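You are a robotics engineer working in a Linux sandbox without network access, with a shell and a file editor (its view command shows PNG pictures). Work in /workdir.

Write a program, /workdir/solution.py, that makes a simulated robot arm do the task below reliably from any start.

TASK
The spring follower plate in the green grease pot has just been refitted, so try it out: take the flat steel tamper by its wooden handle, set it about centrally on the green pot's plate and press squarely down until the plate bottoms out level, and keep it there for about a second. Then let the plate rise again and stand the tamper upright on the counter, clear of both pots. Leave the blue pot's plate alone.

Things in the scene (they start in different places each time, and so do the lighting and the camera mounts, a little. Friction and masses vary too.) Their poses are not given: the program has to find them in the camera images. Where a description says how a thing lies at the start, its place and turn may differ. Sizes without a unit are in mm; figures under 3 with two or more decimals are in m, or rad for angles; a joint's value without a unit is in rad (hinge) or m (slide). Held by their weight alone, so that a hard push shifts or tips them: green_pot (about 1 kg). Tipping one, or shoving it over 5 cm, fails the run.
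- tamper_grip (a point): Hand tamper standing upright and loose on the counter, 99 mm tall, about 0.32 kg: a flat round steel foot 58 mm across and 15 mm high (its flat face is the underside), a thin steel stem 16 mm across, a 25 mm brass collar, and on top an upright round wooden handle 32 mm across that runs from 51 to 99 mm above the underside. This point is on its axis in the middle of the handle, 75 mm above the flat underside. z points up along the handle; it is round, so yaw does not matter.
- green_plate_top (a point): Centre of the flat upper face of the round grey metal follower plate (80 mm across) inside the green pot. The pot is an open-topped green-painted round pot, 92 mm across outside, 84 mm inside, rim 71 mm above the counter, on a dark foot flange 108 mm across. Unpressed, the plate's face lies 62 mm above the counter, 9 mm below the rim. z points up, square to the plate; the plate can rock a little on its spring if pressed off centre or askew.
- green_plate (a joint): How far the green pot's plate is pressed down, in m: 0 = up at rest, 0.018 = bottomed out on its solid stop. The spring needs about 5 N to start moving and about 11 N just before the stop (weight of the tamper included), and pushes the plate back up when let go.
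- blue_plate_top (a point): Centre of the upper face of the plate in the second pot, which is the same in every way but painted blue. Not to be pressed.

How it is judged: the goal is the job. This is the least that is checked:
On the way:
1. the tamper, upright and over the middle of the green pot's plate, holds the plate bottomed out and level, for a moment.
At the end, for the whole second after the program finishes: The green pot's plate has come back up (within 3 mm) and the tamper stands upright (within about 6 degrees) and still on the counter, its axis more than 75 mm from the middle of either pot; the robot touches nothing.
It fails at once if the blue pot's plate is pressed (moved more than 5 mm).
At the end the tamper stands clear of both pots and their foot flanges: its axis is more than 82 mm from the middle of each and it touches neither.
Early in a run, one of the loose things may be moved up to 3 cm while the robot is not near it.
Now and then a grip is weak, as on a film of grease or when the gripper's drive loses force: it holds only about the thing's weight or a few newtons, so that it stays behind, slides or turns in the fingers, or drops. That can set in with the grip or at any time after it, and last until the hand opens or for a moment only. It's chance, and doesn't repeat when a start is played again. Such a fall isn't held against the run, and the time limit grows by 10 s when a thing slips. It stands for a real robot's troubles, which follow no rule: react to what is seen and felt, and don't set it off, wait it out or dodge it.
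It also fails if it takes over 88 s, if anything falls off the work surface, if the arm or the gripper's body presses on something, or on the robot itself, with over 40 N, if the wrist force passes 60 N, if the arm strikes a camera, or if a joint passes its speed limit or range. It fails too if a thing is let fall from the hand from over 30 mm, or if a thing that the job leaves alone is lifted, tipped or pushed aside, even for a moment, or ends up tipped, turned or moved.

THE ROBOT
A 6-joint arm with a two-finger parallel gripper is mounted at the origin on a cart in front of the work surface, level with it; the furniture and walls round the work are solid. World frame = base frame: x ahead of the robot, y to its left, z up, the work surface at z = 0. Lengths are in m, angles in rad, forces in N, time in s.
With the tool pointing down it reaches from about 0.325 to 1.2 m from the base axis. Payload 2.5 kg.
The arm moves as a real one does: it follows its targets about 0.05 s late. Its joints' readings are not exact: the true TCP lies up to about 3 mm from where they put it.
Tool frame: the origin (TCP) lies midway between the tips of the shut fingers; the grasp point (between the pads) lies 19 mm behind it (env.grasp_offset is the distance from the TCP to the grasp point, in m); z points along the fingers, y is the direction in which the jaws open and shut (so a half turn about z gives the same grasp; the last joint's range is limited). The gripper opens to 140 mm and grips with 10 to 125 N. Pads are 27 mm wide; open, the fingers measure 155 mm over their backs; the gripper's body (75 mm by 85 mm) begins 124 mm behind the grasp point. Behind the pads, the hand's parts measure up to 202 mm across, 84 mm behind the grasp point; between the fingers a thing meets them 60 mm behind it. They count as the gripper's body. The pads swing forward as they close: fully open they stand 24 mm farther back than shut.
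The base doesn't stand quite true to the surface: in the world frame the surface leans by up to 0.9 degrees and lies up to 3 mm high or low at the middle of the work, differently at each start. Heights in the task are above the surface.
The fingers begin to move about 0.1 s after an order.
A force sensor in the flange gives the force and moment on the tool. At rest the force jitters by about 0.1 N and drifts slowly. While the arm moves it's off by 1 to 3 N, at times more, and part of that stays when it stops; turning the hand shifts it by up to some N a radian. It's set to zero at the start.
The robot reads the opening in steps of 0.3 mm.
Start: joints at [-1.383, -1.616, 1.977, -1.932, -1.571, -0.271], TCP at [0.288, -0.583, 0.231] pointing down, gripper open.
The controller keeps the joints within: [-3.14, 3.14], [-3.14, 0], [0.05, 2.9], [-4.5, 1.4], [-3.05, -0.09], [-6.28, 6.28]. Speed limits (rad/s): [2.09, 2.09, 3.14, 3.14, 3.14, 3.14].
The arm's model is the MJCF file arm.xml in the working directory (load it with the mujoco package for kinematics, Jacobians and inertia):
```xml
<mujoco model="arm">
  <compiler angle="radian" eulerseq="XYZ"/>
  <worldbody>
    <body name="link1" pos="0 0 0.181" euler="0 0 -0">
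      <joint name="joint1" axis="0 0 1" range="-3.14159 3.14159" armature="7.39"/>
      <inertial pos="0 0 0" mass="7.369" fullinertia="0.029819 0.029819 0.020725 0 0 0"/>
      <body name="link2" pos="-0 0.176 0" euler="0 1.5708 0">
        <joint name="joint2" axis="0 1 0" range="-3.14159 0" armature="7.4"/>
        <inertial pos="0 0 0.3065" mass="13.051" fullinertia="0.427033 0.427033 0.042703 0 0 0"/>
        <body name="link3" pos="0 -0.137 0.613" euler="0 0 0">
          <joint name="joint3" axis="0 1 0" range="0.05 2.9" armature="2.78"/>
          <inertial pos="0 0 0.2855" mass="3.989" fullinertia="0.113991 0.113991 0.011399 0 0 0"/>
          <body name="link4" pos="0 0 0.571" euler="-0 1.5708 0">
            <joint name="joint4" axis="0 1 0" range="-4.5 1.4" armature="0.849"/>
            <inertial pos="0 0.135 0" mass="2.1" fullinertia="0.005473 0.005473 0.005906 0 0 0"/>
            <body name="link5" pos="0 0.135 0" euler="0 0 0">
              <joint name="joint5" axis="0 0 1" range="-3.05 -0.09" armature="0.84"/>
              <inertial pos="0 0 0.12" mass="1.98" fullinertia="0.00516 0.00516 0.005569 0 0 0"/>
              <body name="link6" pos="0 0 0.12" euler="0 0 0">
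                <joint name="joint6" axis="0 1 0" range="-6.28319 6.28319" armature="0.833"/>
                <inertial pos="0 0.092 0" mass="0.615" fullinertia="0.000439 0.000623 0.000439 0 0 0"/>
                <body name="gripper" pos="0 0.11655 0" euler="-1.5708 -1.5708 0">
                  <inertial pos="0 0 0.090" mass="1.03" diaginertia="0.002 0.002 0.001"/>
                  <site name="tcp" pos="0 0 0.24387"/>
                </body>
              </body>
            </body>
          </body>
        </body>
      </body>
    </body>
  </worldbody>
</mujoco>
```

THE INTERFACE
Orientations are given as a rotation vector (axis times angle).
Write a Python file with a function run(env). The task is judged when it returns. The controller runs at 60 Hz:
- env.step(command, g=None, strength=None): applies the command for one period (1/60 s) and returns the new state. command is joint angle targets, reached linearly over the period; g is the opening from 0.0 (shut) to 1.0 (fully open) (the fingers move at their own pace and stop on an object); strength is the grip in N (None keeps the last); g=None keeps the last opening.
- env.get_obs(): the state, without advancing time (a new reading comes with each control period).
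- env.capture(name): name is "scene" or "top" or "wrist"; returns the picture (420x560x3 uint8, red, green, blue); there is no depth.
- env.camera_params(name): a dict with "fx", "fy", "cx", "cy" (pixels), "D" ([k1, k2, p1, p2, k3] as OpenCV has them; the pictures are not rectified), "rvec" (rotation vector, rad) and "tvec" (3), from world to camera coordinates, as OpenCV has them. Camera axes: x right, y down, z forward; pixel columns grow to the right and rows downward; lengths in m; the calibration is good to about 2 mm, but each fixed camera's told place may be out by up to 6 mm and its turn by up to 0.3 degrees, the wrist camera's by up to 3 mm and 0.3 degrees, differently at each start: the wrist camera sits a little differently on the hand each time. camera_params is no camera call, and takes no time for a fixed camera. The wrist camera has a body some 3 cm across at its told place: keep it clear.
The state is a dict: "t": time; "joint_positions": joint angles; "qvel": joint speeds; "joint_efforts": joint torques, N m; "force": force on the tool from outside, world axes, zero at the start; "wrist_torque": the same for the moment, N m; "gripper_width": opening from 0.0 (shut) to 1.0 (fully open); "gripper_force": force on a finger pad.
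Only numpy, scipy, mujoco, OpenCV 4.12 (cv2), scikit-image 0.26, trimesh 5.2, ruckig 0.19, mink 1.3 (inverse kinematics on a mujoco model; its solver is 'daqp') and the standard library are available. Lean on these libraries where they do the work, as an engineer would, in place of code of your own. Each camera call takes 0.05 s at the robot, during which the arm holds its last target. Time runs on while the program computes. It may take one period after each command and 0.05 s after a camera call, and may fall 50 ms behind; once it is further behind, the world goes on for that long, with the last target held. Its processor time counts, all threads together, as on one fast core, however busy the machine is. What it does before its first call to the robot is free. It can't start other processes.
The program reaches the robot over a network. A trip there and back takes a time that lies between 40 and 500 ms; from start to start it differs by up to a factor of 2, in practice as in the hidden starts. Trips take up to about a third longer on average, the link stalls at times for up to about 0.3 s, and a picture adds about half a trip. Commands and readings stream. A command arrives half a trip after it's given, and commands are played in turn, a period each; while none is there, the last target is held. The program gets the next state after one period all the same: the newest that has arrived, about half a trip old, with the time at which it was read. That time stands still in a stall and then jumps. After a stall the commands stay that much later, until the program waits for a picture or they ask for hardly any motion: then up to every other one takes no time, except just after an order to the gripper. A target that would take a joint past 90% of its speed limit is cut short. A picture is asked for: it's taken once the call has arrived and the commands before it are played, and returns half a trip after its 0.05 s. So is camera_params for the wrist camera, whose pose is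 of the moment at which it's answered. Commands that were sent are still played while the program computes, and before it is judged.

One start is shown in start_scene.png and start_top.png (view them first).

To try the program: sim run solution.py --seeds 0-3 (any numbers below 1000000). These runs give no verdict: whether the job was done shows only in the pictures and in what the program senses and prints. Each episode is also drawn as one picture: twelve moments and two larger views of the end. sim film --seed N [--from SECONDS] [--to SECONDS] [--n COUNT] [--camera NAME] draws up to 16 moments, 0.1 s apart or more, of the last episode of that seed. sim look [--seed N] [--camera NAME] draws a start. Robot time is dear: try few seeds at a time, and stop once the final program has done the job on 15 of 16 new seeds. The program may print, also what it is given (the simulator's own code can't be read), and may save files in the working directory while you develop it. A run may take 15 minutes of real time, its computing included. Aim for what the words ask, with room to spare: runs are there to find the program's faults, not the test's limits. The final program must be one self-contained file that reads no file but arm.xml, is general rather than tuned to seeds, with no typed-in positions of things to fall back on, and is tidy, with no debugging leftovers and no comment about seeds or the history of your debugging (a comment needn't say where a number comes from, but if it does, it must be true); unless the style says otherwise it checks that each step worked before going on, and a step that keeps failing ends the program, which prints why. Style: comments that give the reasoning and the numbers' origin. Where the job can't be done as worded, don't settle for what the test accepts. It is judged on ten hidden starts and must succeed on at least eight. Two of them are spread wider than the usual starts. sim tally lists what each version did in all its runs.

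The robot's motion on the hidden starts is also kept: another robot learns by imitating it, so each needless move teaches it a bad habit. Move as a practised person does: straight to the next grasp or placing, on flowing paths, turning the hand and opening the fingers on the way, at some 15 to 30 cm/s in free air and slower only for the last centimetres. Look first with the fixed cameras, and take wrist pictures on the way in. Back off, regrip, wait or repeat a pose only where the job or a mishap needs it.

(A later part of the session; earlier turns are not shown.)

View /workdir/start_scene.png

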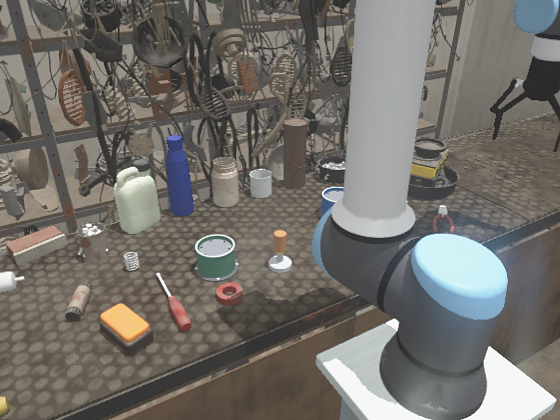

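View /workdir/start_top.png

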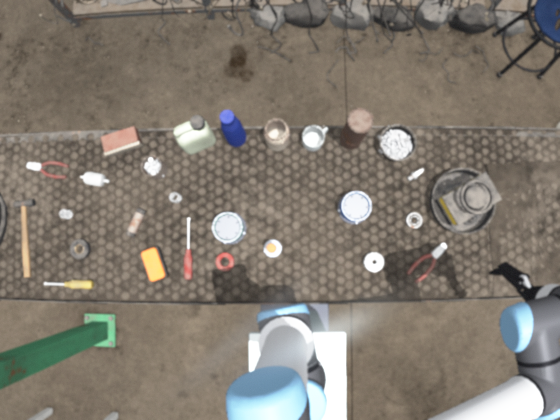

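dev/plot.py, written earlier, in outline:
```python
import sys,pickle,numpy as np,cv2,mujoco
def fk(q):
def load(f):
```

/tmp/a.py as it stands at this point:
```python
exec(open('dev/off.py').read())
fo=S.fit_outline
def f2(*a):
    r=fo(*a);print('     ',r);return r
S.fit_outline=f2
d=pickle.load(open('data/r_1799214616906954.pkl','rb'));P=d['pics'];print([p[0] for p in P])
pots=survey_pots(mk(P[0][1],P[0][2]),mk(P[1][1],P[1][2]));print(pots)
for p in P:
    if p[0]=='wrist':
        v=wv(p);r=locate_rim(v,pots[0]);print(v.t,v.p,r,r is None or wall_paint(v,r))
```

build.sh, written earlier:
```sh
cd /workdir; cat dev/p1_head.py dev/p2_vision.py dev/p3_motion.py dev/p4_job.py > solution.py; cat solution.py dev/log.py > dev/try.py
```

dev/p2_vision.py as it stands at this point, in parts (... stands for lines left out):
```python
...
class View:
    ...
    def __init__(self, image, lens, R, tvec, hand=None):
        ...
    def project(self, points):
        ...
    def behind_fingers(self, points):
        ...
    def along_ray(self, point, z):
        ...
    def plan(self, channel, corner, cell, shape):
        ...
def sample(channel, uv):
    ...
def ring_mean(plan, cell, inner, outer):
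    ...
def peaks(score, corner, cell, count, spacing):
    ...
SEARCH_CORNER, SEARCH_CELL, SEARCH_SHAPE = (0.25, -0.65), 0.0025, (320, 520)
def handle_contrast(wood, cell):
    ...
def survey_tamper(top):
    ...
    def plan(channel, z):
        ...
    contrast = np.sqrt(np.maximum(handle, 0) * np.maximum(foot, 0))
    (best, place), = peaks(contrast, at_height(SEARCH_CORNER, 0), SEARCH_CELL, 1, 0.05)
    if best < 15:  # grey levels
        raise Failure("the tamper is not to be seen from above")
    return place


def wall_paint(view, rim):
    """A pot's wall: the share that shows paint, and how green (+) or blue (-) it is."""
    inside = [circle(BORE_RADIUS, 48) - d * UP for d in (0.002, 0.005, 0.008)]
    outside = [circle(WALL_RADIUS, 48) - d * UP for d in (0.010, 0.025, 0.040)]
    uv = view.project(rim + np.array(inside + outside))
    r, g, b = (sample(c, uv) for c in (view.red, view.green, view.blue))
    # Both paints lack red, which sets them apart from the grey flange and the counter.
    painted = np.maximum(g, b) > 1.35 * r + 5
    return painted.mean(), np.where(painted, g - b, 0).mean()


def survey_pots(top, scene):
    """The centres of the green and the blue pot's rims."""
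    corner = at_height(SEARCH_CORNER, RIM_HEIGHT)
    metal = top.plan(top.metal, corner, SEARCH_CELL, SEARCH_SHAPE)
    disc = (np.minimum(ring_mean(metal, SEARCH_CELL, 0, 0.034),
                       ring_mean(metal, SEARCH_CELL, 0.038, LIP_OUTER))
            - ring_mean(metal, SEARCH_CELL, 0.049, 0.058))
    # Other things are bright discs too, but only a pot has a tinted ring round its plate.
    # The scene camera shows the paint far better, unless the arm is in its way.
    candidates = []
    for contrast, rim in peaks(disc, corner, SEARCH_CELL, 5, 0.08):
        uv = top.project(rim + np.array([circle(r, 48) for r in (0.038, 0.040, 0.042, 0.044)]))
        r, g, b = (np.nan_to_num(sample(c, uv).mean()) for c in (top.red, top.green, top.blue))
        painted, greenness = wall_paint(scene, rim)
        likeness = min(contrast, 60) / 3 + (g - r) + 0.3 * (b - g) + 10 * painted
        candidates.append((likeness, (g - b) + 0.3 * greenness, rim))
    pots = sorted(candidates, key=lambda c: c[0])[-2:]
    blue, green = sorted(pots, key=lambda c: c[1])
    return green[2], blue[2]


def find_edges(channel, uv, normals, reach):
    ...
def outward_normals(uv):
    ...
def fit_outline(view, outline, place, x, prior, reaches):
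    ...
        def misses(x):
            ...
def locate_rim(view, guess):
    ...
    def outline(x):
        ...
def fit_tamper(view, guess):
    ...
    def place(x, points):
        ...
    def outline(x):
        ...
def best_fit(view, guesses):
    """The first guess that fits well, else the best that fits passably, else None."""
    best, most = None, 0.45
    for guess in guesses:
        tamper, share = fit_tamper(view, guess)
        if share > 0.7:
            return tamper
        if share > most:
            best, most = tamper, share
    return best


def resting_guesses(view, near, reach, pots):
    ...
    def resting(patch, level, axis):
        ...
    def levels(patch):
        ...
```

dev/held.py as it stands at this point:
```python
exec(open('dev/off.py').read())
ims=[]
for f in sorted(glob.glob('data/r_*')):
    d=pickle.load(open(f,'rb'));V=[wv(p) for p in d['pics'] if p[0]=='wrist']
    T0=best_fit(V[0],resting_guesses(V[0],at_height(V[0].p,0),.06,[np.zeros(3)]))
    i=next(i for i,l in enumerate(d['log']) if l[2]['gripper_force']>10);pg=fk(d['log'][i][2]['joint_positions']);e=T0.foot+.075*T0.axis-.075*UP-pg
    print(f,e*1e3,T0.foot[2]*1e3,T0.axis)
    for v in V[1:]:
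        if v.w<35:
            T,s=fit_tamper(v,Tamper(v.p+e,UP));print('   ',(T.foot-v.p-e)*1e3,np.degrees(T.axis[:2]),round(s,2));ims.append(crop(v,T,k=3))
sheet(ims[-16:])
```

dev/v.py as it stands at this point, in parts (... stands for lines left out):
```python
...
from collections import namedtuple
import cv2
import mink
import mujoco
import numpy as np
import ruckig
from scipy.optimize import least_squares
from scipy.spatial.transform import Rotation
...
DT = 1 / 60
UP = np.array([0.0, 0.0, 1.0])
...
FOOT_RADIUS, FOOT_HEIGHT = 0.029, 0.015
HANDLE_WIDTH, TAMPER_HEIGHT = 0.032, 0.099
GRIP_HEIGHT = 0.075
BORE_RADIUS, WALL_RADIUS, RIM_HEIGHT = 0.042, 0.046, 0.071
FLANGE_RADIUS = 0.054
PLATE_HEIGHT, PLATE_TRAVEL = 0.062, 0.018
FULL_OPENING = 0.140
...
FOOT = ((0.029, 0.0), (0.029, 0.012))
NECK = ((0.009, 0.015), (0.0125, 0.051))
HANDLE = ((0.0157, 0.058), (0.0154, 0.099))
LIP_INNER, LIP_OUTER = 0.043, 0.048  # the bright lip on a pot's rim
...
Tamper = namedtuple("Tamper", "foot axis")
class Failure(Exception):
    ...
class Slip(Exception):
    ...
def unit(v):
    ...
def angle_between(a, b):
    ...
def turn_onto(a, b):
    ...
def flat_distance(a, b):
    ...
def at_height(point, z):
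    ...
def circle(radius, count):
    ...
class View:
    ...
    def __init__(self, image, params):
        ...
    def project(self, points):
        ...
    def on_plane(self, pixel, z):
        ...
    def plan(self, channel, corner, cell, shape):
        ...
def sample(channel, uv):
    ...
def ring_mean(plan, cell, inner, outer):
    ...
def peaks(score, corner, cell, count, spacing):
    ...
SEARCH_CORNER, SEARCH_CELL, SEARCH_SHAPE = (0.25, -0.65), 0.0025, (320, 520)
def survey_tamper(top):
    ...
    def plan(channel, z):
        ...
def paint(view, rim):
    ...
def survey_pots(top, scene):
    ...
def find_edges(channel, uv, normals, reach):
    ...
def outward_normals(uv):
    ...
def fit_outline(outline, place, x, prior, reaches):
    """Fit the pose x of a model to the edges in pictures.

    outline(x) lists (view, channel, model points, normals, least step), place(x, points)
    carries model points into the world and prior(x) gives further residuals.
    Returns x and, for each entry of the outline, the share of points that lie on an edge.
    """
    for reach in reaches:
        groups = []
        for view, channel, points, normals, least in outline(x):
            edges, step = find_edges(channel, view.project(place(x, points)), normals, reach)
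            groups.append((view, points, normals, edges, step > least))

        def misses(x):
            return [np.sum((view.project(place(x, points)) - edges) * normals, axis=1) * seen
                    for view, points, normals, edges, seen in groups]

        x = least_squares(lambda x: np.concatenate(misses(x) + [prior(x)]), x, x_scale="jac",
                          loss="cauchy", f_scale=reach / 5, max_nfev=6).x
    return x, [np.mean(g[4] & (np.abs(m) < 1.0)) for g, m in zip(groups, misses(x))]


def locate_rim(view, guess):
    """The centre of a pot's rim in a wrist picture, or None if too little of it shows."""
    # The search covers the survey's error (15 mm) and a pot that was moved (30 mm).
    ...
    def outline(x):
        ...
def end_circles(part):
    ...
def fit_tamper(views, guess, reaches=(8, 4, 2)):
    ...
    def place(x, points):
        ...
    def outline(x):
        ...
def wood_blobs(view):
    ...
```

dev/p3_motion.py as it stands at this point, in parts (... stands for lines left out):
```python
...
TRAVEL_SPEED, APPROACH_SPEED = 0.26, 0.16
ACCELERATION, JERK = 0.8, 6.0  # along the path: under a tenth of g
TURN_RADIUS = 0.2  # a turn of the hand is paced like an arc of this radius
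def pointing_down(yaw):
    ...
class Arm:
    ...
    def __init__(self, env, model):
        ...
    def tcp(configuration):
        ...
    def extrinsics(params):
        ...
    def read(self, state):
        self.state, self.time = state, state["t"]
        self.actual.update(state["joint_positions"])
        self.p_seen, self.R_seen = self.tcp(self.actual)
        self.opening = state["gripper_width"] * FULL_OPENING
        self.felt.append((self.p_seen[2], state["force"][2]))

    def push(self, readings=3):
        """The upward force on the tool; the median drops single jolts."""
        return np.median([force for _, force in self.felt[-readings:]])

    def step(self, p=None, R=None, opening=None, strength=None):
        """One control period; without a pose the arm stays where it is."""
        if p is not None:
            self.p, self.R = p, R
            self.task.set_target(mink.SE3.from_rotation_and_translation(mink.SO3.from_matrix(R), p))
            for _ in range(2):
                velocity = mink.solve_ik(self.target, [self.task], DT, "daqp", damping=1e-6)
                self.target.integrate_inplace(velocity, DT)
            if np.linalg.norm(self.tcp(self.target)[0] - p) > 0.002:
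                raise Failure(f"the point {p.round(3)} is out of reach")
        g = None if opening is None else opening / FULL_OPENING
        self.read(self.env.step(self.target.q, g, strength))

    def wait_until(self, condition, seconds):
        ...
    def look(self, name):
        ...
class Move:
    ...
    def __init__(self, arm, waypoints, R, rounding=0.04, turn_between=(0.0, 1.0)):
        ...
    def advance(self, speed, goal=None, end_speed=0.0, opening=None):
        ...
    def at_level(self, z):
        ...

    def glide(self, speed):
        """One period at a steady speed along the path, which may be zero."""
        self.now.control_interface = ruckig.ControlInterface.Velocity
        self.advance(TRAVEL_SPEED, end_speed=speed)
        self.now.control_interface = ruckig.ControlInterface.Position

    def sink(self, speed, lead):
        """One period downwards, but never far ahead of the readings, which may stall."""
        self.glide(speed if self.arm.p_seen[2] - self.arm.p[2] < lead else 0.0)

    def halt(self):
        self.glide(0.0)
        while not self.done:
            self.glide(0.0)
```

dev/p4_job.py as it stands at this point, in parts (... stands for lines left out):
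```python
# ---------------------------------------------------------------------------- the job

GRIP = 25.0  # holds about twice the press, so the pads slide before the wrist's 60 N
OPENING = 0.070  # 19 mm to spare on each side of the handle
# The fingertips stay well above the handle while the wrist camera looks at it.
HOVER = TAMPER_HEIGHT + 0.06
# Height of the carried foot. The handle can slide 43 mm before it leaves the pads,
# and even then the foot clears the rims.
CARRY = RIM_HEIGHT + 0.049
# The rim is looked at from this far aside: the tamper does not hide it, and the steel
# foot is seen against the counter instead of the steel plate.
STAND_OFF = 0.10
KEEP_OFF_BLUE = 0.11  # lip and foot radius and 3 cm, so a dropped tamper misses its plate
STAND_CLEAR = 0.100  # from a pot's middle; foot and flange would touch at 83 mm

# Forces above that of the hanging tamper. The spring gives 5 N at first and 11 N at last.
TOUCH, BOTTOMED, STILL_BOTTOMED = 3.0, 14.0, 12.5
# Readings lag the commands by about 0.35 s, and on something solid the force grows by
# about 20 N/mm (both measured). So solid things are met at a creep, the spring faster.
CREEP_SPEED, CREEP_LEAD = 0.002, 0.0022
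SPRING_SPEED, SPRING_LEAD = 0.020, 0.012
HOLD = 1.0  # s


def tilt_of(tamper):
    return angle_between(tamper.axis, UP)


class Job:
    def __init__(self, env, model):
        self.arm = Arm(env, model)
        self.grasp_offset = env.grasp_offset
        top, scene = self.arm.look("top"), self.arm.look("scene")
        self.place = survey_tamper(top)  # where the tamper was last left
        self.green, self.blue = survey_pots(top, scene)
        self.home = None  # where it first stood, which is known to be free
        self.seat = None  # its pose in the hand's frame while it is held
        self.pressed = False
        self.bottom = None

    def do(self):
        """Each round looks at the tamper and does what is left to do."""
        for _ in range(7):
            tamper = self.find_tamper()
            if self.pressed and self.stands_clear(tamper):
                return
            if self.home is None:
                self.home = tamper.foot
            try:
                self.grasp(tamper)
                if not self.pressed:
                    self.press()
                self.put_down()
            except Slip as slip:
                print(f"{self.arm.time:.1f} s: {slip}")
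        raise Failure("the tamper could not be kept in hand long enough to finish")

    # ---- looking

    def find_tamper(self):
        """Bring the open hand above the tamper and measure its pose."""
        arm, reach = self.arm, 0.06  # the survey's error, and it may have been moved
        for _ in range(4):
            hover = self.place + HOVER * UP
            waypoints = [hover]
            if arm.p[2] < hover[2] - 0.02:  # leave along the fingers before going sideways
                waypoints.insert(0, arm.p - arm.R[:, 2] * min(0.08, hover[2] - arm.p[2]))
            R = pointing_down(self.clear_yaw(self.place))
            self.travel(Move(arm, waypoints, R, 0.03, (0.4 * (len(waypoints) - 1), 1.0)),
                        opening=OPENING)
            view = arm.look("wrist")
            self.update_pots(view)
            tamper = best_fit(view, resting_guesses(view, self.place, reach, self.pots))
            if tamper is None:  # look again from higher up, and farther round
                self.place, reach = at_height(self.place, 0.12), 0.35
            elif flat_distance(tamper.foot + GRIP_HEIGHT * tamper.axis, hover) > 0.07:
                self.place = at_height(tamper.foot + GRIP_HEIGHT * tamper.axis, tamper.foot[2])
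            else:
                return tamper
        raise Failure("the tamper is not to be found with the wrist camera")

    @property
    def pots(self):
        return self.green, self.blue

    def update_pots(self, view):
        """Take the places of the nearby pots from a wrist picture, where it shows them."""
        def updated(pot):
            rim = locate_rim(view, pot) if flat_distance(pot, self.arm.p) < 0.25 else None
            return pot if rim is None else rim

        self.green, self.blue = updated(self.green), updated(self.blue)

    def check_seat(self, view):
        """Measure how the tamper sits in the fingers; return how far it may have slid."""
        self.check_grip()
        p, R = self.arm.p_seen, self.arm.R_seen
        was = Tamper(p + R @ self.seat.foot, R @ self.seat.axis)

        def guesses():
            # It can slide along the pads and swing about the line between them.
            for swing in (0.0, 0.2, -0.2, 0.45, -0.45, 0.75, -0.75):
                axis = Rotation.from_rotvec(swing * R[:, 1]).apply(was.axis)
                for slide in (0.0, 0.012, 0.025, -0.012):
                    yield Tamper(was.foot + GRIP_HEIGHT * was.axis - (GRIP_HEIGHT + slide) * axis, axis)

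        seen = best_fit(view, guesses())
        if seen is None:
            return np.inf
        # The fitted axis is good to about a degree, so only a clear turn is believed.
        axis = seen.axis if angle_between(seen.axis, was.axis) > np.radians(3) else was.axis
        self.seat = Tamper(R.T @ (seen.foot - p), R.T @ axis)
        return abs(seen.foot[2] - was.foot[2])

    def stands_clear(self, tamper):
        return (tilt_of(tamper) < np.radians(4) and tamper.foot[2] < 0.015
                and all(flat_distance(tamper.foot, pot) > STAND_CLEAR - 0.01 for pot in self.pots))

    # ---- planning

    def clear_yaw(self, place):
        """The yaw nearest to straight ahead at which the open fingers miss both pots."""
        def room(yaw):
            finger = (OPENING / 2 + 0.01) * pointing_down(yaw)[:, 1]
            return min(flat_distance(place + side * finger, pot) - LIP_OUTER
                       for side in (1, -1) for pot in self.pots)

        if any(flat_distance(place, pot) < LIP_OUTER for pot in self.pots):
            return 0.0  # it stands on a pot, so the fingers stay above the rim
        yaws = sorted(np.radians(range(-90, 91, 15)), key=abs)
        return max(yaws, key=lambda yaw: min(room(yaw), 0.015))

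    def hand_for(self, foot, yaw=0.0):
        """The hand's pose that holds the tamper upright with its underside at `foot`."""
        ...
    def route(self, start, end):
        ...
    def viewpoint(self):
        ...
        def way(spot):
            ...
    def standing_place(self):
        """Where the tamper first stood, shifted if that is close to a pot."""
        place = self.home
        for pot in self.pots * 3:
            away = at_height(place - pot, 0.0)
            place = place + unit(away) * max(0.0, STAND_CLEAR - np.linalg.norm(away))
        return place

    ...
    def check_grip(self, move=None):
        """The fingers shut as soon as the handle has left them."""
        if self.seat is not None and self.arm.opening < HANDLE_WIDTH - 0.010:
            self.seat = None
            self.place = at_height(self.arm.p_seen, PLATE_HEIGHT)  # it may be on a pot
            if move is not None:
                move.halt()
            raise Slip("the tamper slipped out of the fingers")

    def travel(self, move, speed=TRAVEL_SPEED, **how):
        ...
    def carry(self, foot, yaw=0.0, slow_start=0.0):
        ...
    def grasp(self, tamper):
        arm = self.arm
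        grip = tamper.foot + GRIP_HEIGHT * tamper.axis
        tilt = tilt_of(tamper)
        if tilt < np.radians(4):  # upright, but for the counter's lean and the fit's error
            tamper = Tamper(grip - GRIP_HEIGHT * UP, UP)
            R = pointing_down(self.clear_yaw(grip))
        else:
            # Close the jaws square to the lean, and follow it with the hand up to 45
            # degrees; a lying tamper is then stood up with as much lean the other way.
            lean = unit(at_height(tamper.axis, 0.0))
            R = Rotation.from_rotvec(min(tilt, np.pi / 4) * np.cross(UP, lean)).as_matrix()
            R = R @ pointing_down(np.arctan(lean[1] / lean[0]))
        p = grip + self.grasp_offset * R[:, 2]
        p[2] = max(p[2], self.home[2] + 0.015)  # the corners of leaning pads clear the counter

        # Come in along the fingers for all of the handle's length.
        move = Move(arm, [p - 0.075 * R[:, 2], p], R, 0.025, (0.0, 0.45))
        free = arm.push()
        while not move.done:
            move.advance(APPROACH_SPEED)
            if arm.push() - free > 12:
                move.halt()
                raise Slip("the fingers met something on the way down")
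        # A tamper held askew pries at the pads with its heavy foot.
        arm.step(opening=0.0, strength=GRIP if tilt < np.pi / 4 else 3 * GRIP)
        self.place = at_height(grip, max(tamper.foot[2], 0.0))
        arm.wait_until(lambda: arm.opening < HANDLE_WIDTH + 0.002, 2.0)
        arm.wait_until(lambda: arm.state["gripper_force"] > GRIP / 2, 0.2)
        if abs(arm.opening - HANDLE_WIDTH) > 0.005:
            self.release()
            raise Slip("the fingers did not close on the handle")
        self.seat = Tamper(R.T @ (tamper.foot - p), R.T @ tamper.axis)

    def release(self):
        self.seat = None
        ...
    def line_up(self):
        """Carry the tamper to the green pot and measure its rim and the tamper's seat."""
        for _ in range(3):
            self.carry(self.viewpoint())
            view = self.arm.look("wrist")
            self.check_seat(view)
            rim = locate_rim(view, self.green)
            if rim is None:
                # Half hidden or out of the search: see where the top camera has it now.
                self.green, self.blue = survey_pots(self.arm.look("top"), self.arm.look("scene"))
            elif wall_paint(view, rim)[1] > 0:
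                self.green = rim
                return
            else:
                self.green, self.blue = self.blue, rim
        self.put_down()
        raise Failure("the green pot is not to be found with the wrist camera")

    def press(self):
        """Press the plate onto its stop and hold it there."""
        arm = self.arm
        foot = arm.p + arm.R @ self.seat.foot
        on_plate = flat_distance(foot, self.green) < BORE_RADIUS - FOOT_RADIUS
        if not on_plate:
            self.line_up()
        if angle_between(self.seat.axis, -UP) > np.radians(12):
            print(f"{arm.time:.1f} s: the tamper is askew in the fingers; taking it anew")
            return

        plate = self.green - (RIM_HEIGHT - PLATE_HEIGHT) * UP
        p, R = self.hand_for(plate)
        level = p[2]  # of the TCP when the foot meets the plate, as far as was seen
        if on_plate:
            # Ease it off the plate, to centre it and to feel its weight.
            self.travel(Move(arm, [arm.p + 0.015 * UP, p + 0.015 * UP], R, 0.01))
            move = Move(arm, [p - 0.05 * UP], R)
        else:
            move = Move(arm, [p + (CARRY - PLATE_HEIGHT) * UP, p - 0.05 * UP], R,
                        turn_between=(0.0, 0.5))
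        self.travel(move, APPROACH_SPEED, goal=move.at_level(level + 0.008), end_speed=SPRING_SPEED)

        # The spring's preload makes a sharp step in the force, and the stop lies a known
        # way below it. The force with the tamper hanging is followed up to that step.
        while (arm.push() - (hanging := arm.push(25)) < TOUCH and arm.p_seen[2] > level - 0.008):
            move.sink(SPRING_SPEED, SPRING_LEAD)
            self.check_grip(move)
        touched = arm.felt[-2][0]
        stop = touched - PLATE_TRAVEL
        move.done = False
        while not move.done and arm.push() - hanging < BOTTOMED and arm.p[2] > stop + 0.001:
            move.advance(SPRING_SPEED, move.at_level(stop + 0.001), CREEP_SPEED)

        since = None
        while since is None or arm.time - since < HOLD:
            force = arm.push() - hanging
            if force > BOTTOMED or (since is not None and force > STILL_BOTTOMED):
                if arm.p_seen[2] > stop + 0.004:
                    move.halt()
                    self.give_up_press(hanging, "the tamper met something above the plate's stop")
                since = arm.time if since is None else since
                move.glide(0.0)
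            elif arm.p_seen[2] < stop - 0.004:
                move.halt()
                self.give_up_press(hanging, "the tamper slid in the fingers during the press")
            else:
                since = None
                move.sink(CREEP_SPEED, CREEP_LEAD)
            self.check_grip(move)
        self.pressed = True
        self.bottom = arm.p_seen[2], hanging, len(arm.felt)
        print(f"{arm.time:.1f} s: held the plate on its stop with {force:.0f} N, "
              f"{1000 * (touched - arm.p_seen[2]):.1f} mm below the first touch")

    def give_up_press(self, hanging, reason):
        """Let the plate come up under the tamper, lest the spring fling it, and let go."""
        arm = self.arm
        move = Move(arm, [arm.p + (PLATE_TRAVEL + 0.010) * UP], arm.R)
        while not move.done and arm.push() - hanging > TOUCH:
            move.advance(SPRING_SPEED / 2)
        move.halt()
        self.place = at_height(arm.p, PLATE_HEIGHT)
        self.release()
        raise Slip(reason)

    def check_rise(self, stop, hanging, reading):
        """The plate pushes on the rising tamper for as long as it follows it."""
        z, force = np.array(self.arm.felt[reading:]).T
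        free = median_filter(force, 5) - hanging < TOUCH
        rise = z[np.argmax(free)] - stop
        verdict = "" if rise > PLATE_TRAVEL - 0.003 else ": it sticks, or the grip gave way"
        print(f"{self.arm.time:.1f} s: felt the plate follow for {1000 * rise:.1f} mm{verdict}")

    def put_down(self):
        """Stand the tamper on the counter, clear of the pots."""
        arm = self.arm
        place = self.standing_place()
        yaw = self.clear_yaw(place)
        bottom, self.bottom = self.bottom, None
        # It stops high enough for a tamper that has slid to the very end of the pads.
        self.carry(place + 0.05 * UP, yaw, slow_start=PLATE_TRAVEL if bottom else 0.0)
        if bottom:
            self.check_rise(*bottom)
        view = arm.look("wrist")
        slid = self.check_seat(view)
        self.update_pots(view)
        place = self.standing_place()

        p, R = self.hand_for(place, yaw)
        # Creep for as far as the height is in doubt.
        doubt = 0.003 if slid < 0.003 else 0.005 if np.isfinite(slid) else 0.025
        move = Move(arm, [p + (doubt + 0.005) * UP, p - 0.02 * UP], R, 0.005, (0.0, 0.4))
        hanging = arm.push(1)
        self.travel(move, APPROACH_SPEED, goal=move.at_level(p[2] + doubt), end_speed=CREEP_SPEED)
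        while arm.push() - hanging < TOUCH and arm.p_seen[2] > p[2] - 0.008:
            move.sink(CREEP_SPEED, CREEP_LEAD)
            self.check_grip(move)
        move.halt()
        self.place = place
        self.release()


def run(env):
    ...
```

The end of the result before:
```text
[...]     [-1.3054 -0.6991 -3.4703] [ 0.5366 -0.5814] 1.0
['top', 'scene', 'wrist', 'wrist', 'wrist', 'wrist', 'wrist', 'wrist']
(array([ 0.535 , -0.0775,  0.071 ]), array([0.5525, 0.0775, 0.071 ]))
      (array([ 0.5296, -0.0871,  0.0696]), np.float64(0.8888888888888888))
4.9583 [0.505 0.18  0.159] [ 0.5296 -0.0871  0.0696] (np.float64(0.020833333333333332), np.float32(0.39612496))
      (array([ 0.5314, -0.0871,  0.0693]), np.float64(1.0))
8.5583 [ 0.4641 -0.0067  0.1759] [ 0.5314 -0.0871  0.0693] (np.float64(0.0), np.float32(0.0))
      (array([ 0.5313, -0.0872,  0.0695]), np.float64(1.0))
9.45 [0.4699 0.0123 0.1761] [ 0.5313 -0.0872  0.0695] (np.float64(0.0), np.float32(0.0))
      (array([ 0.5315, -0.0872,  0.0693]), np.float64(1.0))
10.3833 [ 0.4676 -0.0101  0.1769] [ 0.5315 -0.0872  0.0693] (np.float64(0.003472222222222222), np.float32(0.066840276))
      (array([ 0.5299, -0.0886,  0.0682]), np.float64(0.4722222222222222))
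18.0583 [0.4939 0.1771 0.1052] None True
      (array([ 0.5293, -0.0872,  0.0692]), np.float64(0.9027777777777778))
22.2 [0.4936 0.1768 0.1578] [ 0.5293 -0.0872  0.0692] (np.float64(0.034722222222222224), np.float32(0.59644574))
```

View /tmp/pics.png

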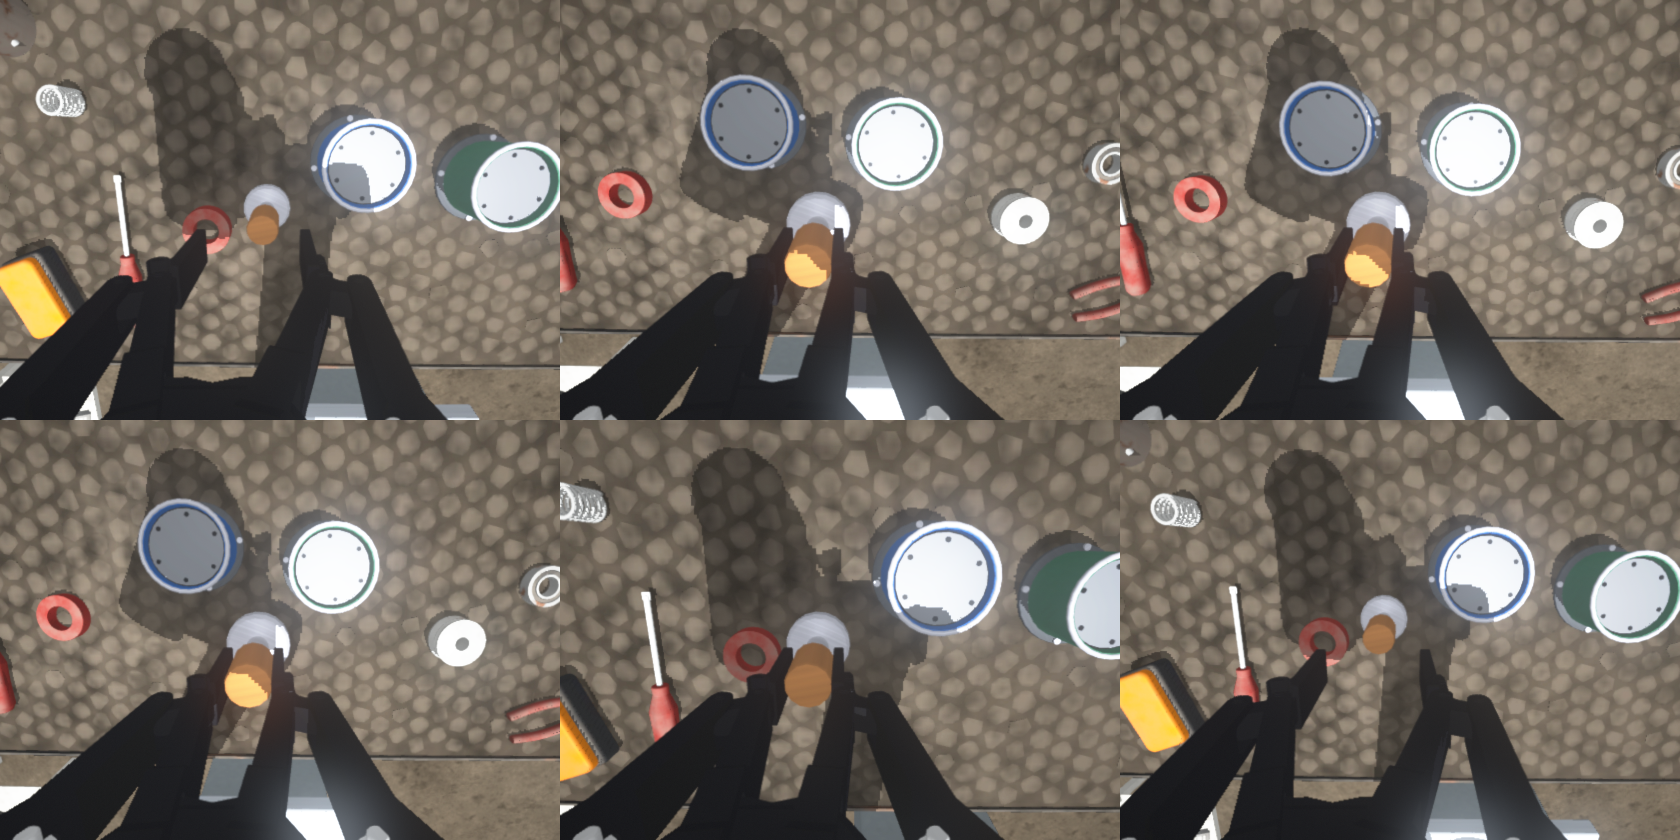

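```bash
cd /workdir; python - <<'E'
s=open('dev/p2_vision.py').read()
a=s.index('def wall_paint');b=s.index('def survey_pots')
s=s[:a]+'''def wall_paint(view, rim):
    """How strongly a pot's wall, inside and out, shows green and blue, in grey levels."""
    inside = [circle(BORE_RADIUS, 48) - d * UP for d in (0.002, 0.004, 0.006, 0.008)]
    outside = [circle(WALL_RADIUS, 48) - d * UP for d in (0.020, 0.040)]
    uv = view.project(rim + np.array(inside + outside))
    r, g, b = (np.nan_to_num(sample(c, uv)) for c in (view.red, view.green, view.blue))
    # Much of the wall is hidden, hence the upper percentile. Bare steel is a little blue.
    return np.percentile(g - np.maximum(r, b), 85), np.percentile(b - g - 20, 85)


'''+s[b:]
s=s.replace('''        painted, greenness = wall_paint(scene, rim)
        likeness = min(contrast, 60) / 3 + (g - r) + 0.3 * (b - g) + 10 * painted
        candidates.append((likeness, (g - b) + 0.3 * greenness, rim))''','''        green, blue = np.clip(wall_paint(scene, rim), 0, (20, 60)) / (20, 60)
        likeness = min(contrast, 60) / 3 + (g - r) + 0.3 * (b - g) + 4 * max(green, blue)
        candidates.append((likeness, (g - b) + 6 * (green - blue), rim))''')
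open('dev/p2_vision.py','w').write(s)
E
sh dev/build.sh; cat > dev/held.py <<'E'
exec(open('dev/off.py').read())
ims=[]
for f in sorted(glob.glob('data/r_*')):
    d=pickle.load(open(f,'rb'));P=d['pics'];V=[wv(p) for p in P if p[0]=='wrist']
    sc=mk(P[1][1],P[1][2]);pots=survey_pots(mk(P[0][1],P[0][2]),sc)
    T0=best_fit(V[0],resting_guesses(V[0],at_height(V[0].p,0),.06,pots))
    i=next(i for i,l in enumerate(d['log']) if l[2]['gripper_force']>10);pg=fk(d['log'][i][2]['joint_positions']);e=T0.foot+.075*T0.axis-.075*UP-pg
    print(f,e*1e3,T0.foot[2]*1e3,'scene',np.array([wall_paint(sc,p) for p in pots]).ravel())
    for v in V[1:]:
        if v.w<35:
            T,s=fit_tamper(v,Tamper(v.p+e,UP));g=T.foot+.075*T.axis;g0=v.p+e+.075*UP;n=v.Rt[:,0]
            k=((g0-v.centre)@n)/((g-v.centre)@n);g2=v.centre+k*(g-v.centre)
            r=[locate_rim(v,p) for p in pots]
            print('   ',(g-g0)*1e3,(g2-g0)*1e3,np.degrees(T.axis[:2]),round(s,2),[None if x is None else np.round(wall_paint(v,x)).tolist() for x in r]);ims.append(crop(v,T,k=3))
sheet(ims[-16:])
E
python dev/held.py
```

```text
data/r_1799214044103969.pkl [ -0.092    0.0924 -56.0947] -0.036051528461131244 scene [ 15.0803 -13.6528  -3.2702  25.2325]
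    [-0.5313 -0.4831 -8.8254] [-0.0044 -0.6208 -7.5011] [-3.3664  0.0352] 0.6 [[21.0, -17.0], None]
    [  0.2951   0.0719 -10.1701] [  0.0248   0.1446 -10.8666] [ 0.8961 -0.3468] 0.75 [[18.0, -18.0], None]
    [  0.9314  -0.0331 -11.5513] [ -0.0081   0.2216 -13.9847] [-0.4628 -0.0041] 0.29 [[25.0, -21.0], None]
data/r_1799214053636307.pkl [  0.0716  -0.107  -55.7744] 0.2212966305823738 scene [ 16.0471 -13.1252  -4.5347  23.4467]
    [ 1.9914 -1.3869  4.4813] [-0.0003 -0.8781 -0.3542] [ 3.6323 -1.344 ] 0.87 [[22.0, -20.0], [-7.0, 36.0]]
    [ 1.5391 -1.334   4.1476] [-0.0007 -0.9393  0.3882] [ 4.0044 -1.3244] 0.89 [[22.0, -20.0], [-6.0, 31.0]]
    [ 0.5211 -0.7711  0.4478] [-0.0006 -0.6363 -0.8219] [ 1.2331 -0.5063] 0.93 [[25.0, -20.0], None]
data/r_1799214614099749.pkl [ -0.0446   0.0305 -56.2497] -1.3278721109530323 scene [  0.6242 -19.4103  -5.1957  38.7684]
    [ 2.6692 -0.9301  4.7845] [-0.001  -0.2209 -1.7549] [ 1.3066 -0.0606] 0.87 [[17.0, -20.0], None]
    [ 2.2803 -0.8264  3.9804] [-0.0011 -0.2222 -1.6006] [ 1.0874 -0.0682] 0.98 [None, [-8.0, 50.0]]
data/r_1799214616906954.pkl [  0.0499  -0.0109 -56.1427] -1.1637278291043163 scene [13.6992 -6.7666 -5.6914 27.425 ]
    [ 1.2352 -1.2257  2.4418] [-0.0003 -0.9083 -0.5691] [ 1.1279 -0.4901] 1.0 [[13.0, -19.0], [-21.0, 27.0]]
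    [ 0.7837 -1.3836  1.0452] [-0.0003 -1.185  -0.8685] [ 0.9271 -0.7329] 1.0 [[12.0, -20.0], [-18.0, 29.0]]
    [ 1.2797 -1.2641  2.5923] [-0.0003 -0.9357 -0.5269] [ 1.1156 -0.4998] 1.0 [[13.0, -20.0], [-21.0, 27.0]]
    [ 0.7592 -1.0202  1.0431] [-0.0004 -0.8248 -0.81  ] [ 0.8921 -0.4792] 1.0 [None, [-17.0, 33.0]]
data/r_1799214622759027.pkl [  0.036   -0.0356 -56.1448] 0.6455704388772521 scene [ 15.9972 -14.9004   0.     -19.25  ]
    [-1.4218 -1.5157 -5.3254] [-0.001  -1.8632 -1.8436] [ 0.2508 -0.3956] 0.85 [[22.0, -20.0], [-0.0, 74.0]]
    [-0.6029 -1.4602 -3.4774] [-0.0011 -1.6097 -2.0011] [ 0.5366 -0.5814] 1.0 [None, [-4.0, 50.0]]
```

```bash
cd /workdir; cat > /tmp/a.py <<'E'
exec(open('dev/off.py').read())
d=pickle.load(open('data/r_1799214044103969.pkl','rb'));v=wv(d['pics'][6])
fe=S.find_edges
def f2(ch,uv,n,reach):
    e,s=fe(ch,uv,n,reach);print(reach,'wood' if ch is v.wood else 'steel' if ch is v.steel else 'metal',len(uv),np.round(s).astype(int),np.round(np.sum((e-uv)*n,1),1));return e,s
S.find_edges=f2
print(fit_tamper(v,Tamper(v.p-.056*UP,UP)),v.p)
S.find_edges=fe
for s in (.060,.064,.068): print(fit_tamper(v,Tamper(v.p-s*UP,UP)))
from plot import load
d,a=load('data/r_1799214044103969.pkl');k=(a['t']>17.75)&(a['t']<18.2);print(np.c_[a['p'][k,2]*1e3,a['F'][k,2]].T)
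E
python /tmp/a.py
```

```text
8 wood 42 [29 25 26 22 18 20 18 19 20 20 19 19 22 22 22 21 19 22 22 30 30 29 27 29 26 29 28 27 25 27 31 31 33 27 29 29 29 28 23 22 21 24] [-2.1 -2.1 -1.3 -1.8 -3.  -3.4 -4.1 -4.9 -5.2 -5.3 -5.8 -6.1 -5.9 -6.1 -6.3 -5.8 -5.7 -5.9 -5.4 -4.7 -4.4 -3.9 -2.9 -2.2 -1.  -0.2  0.3  0.6  1.5  2.   2.3  3.1  3.   3.5  3.2  3.4  3.1  2.6  2.5
  1.3 -0.5 -1.7]
8 steel 32 [23 24 26 23 25 22  4  4  4 20 21 22 20 22 20 24 22 23 21 18 23 21 22 22 19 20 20 19 21 20 18 24] [-0.6 -1.3 -1.8 -2.4 -2.   2.8 -2.5  2.7  0.7  6.2 -1.3 -0.8 -0.5  0.3  0.5  0.8  1.1  1.3  1.7  1.5  1.7  1.8  1.9  1.9  1.7  1.4  1.2  1.2  0.8  0.7  0.5 -0.3]
4 wood 42 [22 24 25 25 23 24 19 20 18 19 20 19 21 21 21 19 22 23 29 29 29 28 31 26 27 28 26 27 29 28 29 31 33 27 27 26 28 29 29 27 25 22] [-1.9 -2.1 -2.  -1.2  0.4  1.9  1.8  2.6  2.5  2.8  3.3  3.1  3.4  3.2  3.1  3.   2.2  2.4  1.5  1.   0.7  0.  -0.1 -0.  -0.  -1.2 -1.3 -1.5 -2.  -2.2 -2.  -2.2 -2.4 -2.  -2.2 -2.3 -1.8 -1.8 -1.8
 -1.3 -0.7 -1.4]
4 steel 32 [24 22 23 26 24 22  3  2  3 21 21 20 23 21 23 21 20 21 21 20 22 21 22 22 21 19 19 20 19 21 20 19] [-0.3  0.   0.3  0.5  0.7  2.3  2.5  4.   3.5  1.3  0.9  0.6  0.5 -0.2 -0.1 -0.3 -0.7 -0.9 -1.8 -1.3 -1.8 -1.8 -1.9 -2.  -1.6 -1.7 -1.3 -1.6 -0.9 -0.7 -0.1  0.4]
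2 wood 42 [22 20 21 24 23 22 19 17 18 15  7 11  8 10 13 13 22 19 25 29 29 28 30 26 27 28 26 24 25 24 27 31 27 25 23 21 28 29 27 25 25 22] [-1.5 -1.7 -1.6 -1.2  0.4  1.6  1.6  1.9  1.9  1.9  2.   1.9  1.9  2.   2.   1.9  1.8  1.7  1.3  1.   0.7  0.  -0.1 -0.  -0.  -1.2 -1.3 -1.4 -1.6 -1.7 -1.6 -1.8 -1.8 -1.6 -1.7 -1.7 -1.6 -1.6 -1.6
 -1.2 -0.7 -1.3]
2 steel 32 [24 22 23 26 24 18  3  0  1 21 21 20 23 21 23 20 20 21 19 20 19 19 19 18 18 19 19 18 19 21 20 19] [-0.3  0.   0.3  0.5  0.7  1.6 -1.7  0.  -0.5  1.3  0.9  0.6  0.5 -0.2 -0.1 -0.3 -0.7 -0.9 -1.6 -1.3 -1.6 -1.6 -1.7 -1.7 -1.5 -1.6 -1.3 -1.4 -0.9 -0.8 -0.1  0.4]
(Tamper(foot=array([ 0.5301, -0.0984,  0.0327]), axis=array([-0.0075, -0.0004,  1.    ])), np.float64(0.2916666666666667)) [ 0.5285 -0.0984  0.0997]
(Tamper(foot=array([ 0.5289, -0.098 ,  0.0358]), axis=array([-0.0042, -0.0082,  1.    ])), np.float64(1.0))
(Tamper(foot=array([ 0.5289, -0.098 ,  0.0356]), axis=array([-0.0048, -0.0078,  1.    ])), np.float64(1.0))
(Tamper(foot=array([ 0.5289, -0.098 ,  0.0355]), axis=array([-0.0054, -0.0075,  1.    ])), np.float64(1.0))
[[65.549  64.7302 63.8914 63.111  62.3919 62.0542 61.5887 61.57   61.6028 61.65   61.726  61.7662 61.7325 61.7713 61.7158 61.6448 61.5682 61.5035 61.4732 61.4083 61.3241 61.2682 61.2947 61.3026
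  61.3214 61.3181]
 [-2.8745 -3.3781 -2.8723 -3.5121 -3.8825 -4.0255 17.4147 24.9131 20.6184 16.3585 13.449  11.203   9.9763  9.6869 11.764  15.9829 23.3529 28.8268 34.5985 36.675  42.9323 43.1552 43.7303 42.3826
  40.7912 39.3254]]
```

```bash
cd /workdir; python - <<'E'
s=open('dev/p2_vision.py').read()
s=s.replace('''        x = least_squares(lambda x: np.concatenate(misses(x) + [prior(x)]), x, x_scale="jac",
                          loss="cauchy", f_scale=reach / 5, max_nfev=6).x
''','''        # Least squares, reweighted so that stray edges count for little.
        weights = 1.0
        for _ in range(2):
            x = least_squares(lambda x: np.append(weights * np.concatenate(misses(x)), prior(x)),
                              x, method="lm", xtol=1e-3, ftol=1e-2).x
            weights = 1 / np.hypot(1, np.concatenate(misses(x)) / (reach / 6))
''')
s=s.replace('''        weights = 1.0
        for _ in range(2):
            x = least''','''        for _ in range(2):
            weights = 1 / np.hypot(1, np.concatenate(misses(x)) / (reach / 5))
            x = least''').replace('''            weights = 1 / np.hypot(1, np.concatenate(misses(x)) / (reach / 6))
''','')
s=s.replace("if share > 0.7:","if share > 0.75:")
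open('dev/p2_vision.py','w').write(s)

s=open('dev/p3_motion.py').read()
s=s.replace('''    def push(self, readings=3):
        """The upward force on the tool; the median drops single jolts."""
        return np.median([force for _, force in self.felt[-readings:]])''','''    def push(self, readings=3):
        """The upward force on the tool; the median drops single jolts."""
        return np.median([force for _, force in self.felt[-readings:]])''')
s=s.replace('''    def sink(self, speed, lead):
        """One period downwards, but never far ahead of the readings, which may stall."""
        self.glide(speed if self.arm.p_seen[2] - self.arm.p[2] < lead else 0.0)
''','''    def sink(self, speed, lead, free_to=np.inf):
        """One period downwards, at most `lead` ahead of the readings, which may stall.

        The way down to the height `free_to` is known to be free and does not count.
        """
        ahead = min(self.arm.p_seen[2], free_to) - self.arm.p[2]
        self.glide(speed if ahead < lead else 0.0)
''')
open('dev/p3_motion.py','w').write(s)

s=open('dev/p4_job.py').read()
s=s.replace('''GRIP = 25.0  # holds about twice the press, so the pads slide before the wrist's 60 N
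''','''# Pads on wood have a friction of about 0.8, so the grip holds some 40 N: twice the press.
# The light grip for setting down lets the pads slide long before the wrist's 60 N.
GRIP, LIGHT_GRIP = 25.0, 12.0
''')
s=s.replace("TOUCH, BOTTOMED, STILL_BOTTOMED = 3.0, 14.0, 12.5","TOUCH, BOTTOMED, STILL_BOTTOMED = 3.2, 15.5, 14.0")
s=s.replace("CREEP_SPEED, CREEP_LEAD = 0.002, 0.0022","CREEP_SPEED, CREEP_LEAD = 0.0025, 0.0023")
s=s.replace("HOLD = 1.0  # s","HOLD = 0.9  # s by the readings; their lag makes it a little over a second")
s=s.replace('''        self.home = None  # where it first stood, which is known to be free
        self.seat = None  # its pose in the hand's frame while it is held
''','''        self.home = None  # where it last stood on the counter, which is known to be free
        self.seat = None  # its pose in the hand's frame while it is held
        self.doubt = 0.0  # how far the height at which it will meet the counter may be out
''')
s=s.replace("        self.bottom = None\n","        self.bottom = None  # what check_rise needs to know of the press\n",1)
a=s.index("            if self.pressed and self.stands_clear");b=s.index("            try:")
s=s[:a]+'''            if self.home is None or self.stands_clear(tamper):
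                if self.pressed:
                    return
                self.home = tamper.foot
'''+s[b:]
s=s.replace('''            else:
                return tamper
        raise Failure("the tamper is not''','''            else:
                return self.settled(view, tamper)
        raise Failure("the tamper is not''')
s=s.replace('''    @property
    def pots''','''    def settled(self, view, tamper):
        """Inside the pot the foot shows poorly, but there it can only stand on the plate."""
        grip = view.along_ray(tamper.foot + GRIP_HEIGHT * tamper.axis, self.plate[2] + GRIP_HEIGHT)
        if tilt_of(tamper) < UPRIGHT and self.in_pot(grip):
            return Tamper(grip - GRIP_HEIGHT * UP, UP)
        return tamper

    def in_pot(self, point):
        return flat_distance(point, self.green) < BORE_RADIUS - FOOT_RADIUS + 0.002

    @property
    def plate(self):
        return self.green - (RIM_HEIGHT - PLATE_HEIGHT) * UP

    @property
    def pots''')
s=s.replace("\n# Forces above","# Up to this tilt it is taken for upright; with its foot on a rim it leans 9 degrees or more.\nUPRIGHT = np.radians(7)\n\n# Forces above")
s=s.replace("if tilt < np.radians(4):  # upright, but for the counter's lean and the fit's error","if tilt < UPRIGHT:")
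s=s.replace('''"""Measure how the tamper sits in the fingers; return how far it may have slid."""''','"""Measure how the tamper sits in the fingers."""')
a=s.index("        if seen is None:\n            return np.inf");b=s.index("    # ---- planning")
s=s[:a]+'''        if seen is None:
            self.doubt = 0.025
            return
        # Its size in the picture gives the distance only to about 5 mm. The handle hardly
        # moves across the pads, which gives it to about 2 mm.
        ray = seen.foot + GRIP_HEIGHT * seen.axis - view.centre
        across = np.cross(R[:, 1], was.axis)
        scale = (was.foot - view.centre) @ across / (ray @ across)
        grip = view.centre + ray * np.clip(scale, 0.97, 1.03)
        # The fitted axis is good to about a degree. Only clear changes are believed.
        turned = angle_between(seen.axis, was.axis) > np.radians(3)
        axis = seen.axis if turned else was.axis
        foot = grip - GRIP_HEIGHT * axis
        slid = (was.foot - foot) @ axis
        if turned or abs(slid) > 0.0035:
            print(f"{self.arm.time:.1f} s: the tamper has slid {1000 * slid:.0f} mm and turned "
                  f"{np.degrees(angle_between(axis, was.axis)):.0f} degrees in the fingers")
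            self.doubt = 0.006
        else:
            foot = foot + slid * axis
        self.seat = Tamper(R.T @ (foot - p), R.T @ axis)

    def stands_clear(self, tamper):
        return (tilt_of(tamper) < np.radians(4) and abs(tamper.foot[2] - self.home[2]) < 0.009
                and all(flat_distance(tamper.foot, pot) > STAND_CLEAR - 0.01 for pot in self.pots))

'''+s[b:]
s=s.replace('''"""Where the tamper first stood, shifted''','''"""Where the tamper stood, shifted''')
s=s.replace('''        self.seat = Tamper(R.T @ (tamper.foot - p), R.T @ tamper.axis)
''','''        self.seat = Tamper(R.T @ (tamper.foot - p), R.T @ tamper.axis)
        # Put back where it was taken from, it meets the counter at the very same height.
        self.doubt = 0.002 if np.linalg.norm(tamper.foot - self.home) < 0.005 else 0.006
''')
a=s.index("            rim = locate_rim(view, self.green)\n            if rim is None:");b=s.index("    def check_rise")
s=s[:a]+'''            rim = locate_rim(view, self.green)
            green, blue = (0, 0) if rim is None else wall_paint(view, rim)
            # In shade or glare the paints still show about 12 and 27 grey levels.
            if green > 4:
                self.green = rim
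                return
            if blue > 10:
                self.green, self.blue = self.blue, rim
            elif rim is None:
                self.green, self.blue = survey_pots(self.arm.look("top"), self.arm.look("scene"))
        self.put_down()
        raise Failure("the green pot is not to be found with the wrist camera")

    def press(self):
        """Press the plate onto its stop and hold it there."""
        arm = self.arm
        from_plate = self.in_pot(arm.p + arm.R @ self.seat.foot)
        if not from_plate:
            self.line_up()
        if angle_between(self.seat.axis, -UP) > np.radians(12):
            print(f"{arm.time:.1f} s: the tamper is askew in the fingers; taking it anew")
            return

        p, R = self.hand_for(self.plate)
        level = p[2]  # of the TCP when the foot meets the plate, as far as was seen
        if from_plate:  # ease it off the plate, to centre it and to feel its weight
            self.travel(Move(arm, [arm.p + 0.012 * UP, p + 0.015 * UP], R, 0.01))
            arm.wait_until(lambda: np.linalg.norm(arm.p_seen - arm.p) < 0.0005, 0.8)
            above = []
        else:
            above = [p + (CARRY - PLATE_HEIGHT) * UP]
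        hanging = arm.push(1)
        move = Move(arm, above + [p - 0.05 * UP], R, turn_between=(0.0, 0.5))
        self.travel(move, APPROACH_SPEED, goal=move.at_level(level + 0.008), end_speed=SPRING_SPEED)

        # The spring's preload makes a sharp step in the force, and the stop lies a known
        # way below it. Readings from the braking are too rough to trust on their own.
        while arm.p_seen[2] > level - 0.008 and (arm.p_seen[2] > level + 0.008
                                                 or arm.push() - hanging < TOUCH):
            move.sink(SPRING_SPEED, SPRING_LEAD, free_to=level + 0.008)
            self.check_grip(move)
        touched = next(z for z, force in reversed(arm.felt) if force - hanging < TOUCH)
        stop = touched - PLATE_TRAVEL
        while arm.push() - hanging < BOTTOMED and arm.p[2] > stop + 0.0011:
            move.advance(SPRING_SPEED, move.at_level(stop + 0.001), CREEP_SPEED)

        since = None
        while since is None or arm.time - since < HOLD:
            force = arm.push() - hanging
            if force > (BOTTOMED if since is None else STILL_BOTTOMED):
                if arm.p_seen[2] > stop + 0.004:
                    move.halt()
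                    print(f"{arm.time:.1f} s: the tamper met something above the plate's stop")
                    return
                since = arm.time if since is None else since
                move.glide(0.0)
            elif arm.p_seen[2] > min(stop, level - PLATE_TRAVEL + 0.002) - 0.003:
                since = None
                move.sink(CREEP_SPEED, CREEP_LEAD, free_to=stop + 0.001)
            else:
                move.halt()
                self.let_go_on_plate(hanging)
                raise Slip("the tamper slid in the fingers during the press")
            self.check_grip(move)
        self.pressed = True
        self.bottom = arm.p_seen[2], hanging, len(arm.felt)
        print(f"{arm.time:.1f} s: held the plate on its stop with {force:.0f} N, "
              f"{1000 * (touched - arm.p_seen[2]):.1f} mm below the first touch")

    def let_go_on_plate(self, hanging):
        """Let the plate come up under the tamper first, or the spring would fling it."""
        arm = self.arm
        move = Move(arm, [arm.p + (PLATE_TRAVEL + 0.005) * UP], arm.R)
        # Below the spring's preload the plate is up; it bears the tamper's 3 N at rest.
        while not move.done and arm.push() - hanging > 4.2:
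            move.advance(SPRING_SPEED / 2)
        move.halt()
        self.place = at_height(arm.p, PLATE_HEIGHT)
        self.release()

'''+s[b:]
a=s.index("        slid = self.check_seat(view)");b=s.index("        move.halt()\n        self.place = place")
s=s[:a]+'''        self.check_seat(view)
        self.update_pots(view)
        place = self.standing_place()

        p, R = self.hand_for(place, yaw)
        slow = p[2] + self.doubt  # creep for as far as the height is in doubt
        hanging = arm.push(1)
        if angle_between(self.seat.axis, -UP) < UPRIGHT:
            arm.step(opening=0.0, strength=LIGHT_GRIP)
        move = Move(arm, [at_height(p, slow + 0.01), p - 0.02 * UP], R, 0.01, (0.0, 0.4))
        self.travel(move, APPROACH_SPEED, goal=move.at_level(slow), end_speed=CREEP_SPEED)
        # A force is believed once the braking is over, unless it is plainly a contact.
        while (arm.push() - hanging < (TOUCH if arm.p_seen[2] < slow else 2 * TOUCH)
               and arm.p_seen[2] > p[2] - 0.008):
            move.sink(CREEP_SPEED, CREEP_LEAD, free_to=slow)
            self.check_grip(move)
'''+s[b:]
open('dev/p4_job.py','w').write(s)
E
sh dev/build.sh; python dev/held.py; cat > dev/conv.py <<'E'
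exec(open('dev/off.py').read())
rng=np.random.default_rng(0);n=bad=0;t=time.time()
for f in sorted(glob.glob('data/r_*'))[:5]:
    for p in pickle.load(open(f,'rb'))['pics']:
        if p[0]!='wrist':continue
        v=wv(p)
        T=best_fit(v,[Tamper(v.p-s*UP,UP) for s in(.056,.064)]) if v.w<35 else best_fit(v,resting_guesses(v,at_height(v.p,0),.06,[np.zeros(3)]))
        for k in range(6):
            ax=unit(T.axis+np.r_[rng.uniform(-.08,.08,2),0]);g=T.foot+.075*T.axis+rng.uniform(-1,1,3)*[.002,.002,.007]
            U,s=fit_tamper(v,Tamper(g-.075*ax,ax));n+=1
            if np.linalg.norm(U.foot-T.foot)>.002: bad+=1;print(f,round(v.t,1),U.foot-T.foot,s)
print(bad,n,(time.time()-t)/n)
E
python dev/conv.py
```

```text
data/r_1799214044103969.pkl [ -0.1017   0.0972 -56.1297] -0.07103970319663477 scene [ 15.0803 -13.6528  -3.2702  25.2325]
    [ -2.196    0.3252 -14.0025] [-0.005  -0.257  -8.4697] [-3.9197  0.6336] 0.75 [[21.0, -17.0], None]
    [ 0.7068 -0.2302 -6.1317] [ 0.018  -0.0464 -7.8822] [ 0.9312 -0.6165] 0.96 [[18.0, -18.0], None]
    [ 0.3574 -0.3913 -7.3428] [-0.0047 -0.2953 -8.2564] [-0.1434 -0.4927] 1.0 [[25.0, -21.0], None]
data/r_1799214053636307.pkl [  0.1664  -0.1515 -55.4259] 0.5710526424544948 scene [ 16.0471 -13.1252  -4.5347  23.4467]
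    [ 1.8006 -1.3091  3.8961] [-0.0004 -0.8488 -0.4767] [ 3.5521 -1.413 ] 0.85 [[21.0, -20.0], [-7.0, 36.0]]
    [ 1.1359 -1.1178  3.0172] [-0.0004 -0.8253  0.2426] [ 3.7261 -1.4134] 0.91 [[22.0, -20.0], [-6.0, 31.0]]
    [ 0.3047 -0.9493  0.0556] [-0.0005 -0.8714 -0.6862] [ 1.1421 -0.6804] 0.95 [[25.0, -20.0], None]
data/r_1799214614099749.pkl [  0.7364  -0.3199 -53.6322] 1.2900968236047583 scene [  0.6242 -19.4103  -5.1957  38.7684]
    [ 1.8561 -0.574   2.1037] [-0.0013 -0.0807 -2.4449] [ 1.291  -0.0546] 0.87 [[17.0, -20.0], None]
    [ 1.4938 -0.4704  1.3494] [-0.0016 -0.0743 -2.3086] [ 1.0847 -0.0698] 0.98 [None, [-8.0, 50.0]]
data/r_1799214616906954.pkl [  0.0556  -0.0105 -56.1307] -1.1516778835105879 scene [13.6992 -6.7666 -5.6914 27.425 ]
    [ 1.2103 -1.2154  2.3818] [-0.0003 -0.9043 -0.5684] [ 1.1171 -0.4843] 1.0 [[13.0, -19.0], [-21.0, 27.0]]
    [ 0.789  -1.3888  1.0108] [-0.0004 -1.1888 -0.9163] [ 0.9408 -0.7277] 1.0 [[12.0, -20.0], [-18.0, 29.0]]
    [ 1.2477 -1.2492  2.503 ] [-0.0003 -0.9289 -0.5384] [ 1.108  -0.4885] 1.0 [[13.0, -20.0], [-21.0, 27.0]]
    [ 0.7585 -1.0206  1.042 ] [-0.0004 -0.8254 -0.8095] [ 0.8927 -0.4778] 1.0 [None, [-17.0, 33.0]]
data/r_1799214622759027.pkl [ -0.2973   0.0565 -57.103 ] -0.31338761672260185 scene [ 15.9972 -14.9004   0.     -19.25  ]
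    [-1.0608 -1.5946 -4.3183] [-0.0009 -1.8542 -1.7205] [ 0.2835 -0.3667] 0.85 [[22.0, -20.0], [-0.0, 74.0]]
    [-0.3603 -1.8749 -2.3546] [-0.0008 -1.9627 -1.4744] [ 0.4656 -0.7418] 0.98 [None, [-4.0, 50.0]]
data/r_1799214044103969.pkl 7.6 [ 0.0001  0.0013 -0.0016] 0.74
data/r_1799214614099749.pkl 21.4 [ 0.0002 -0.0001  0.0021] 0.9642857142857143
2 144 0.036317449476983815
```

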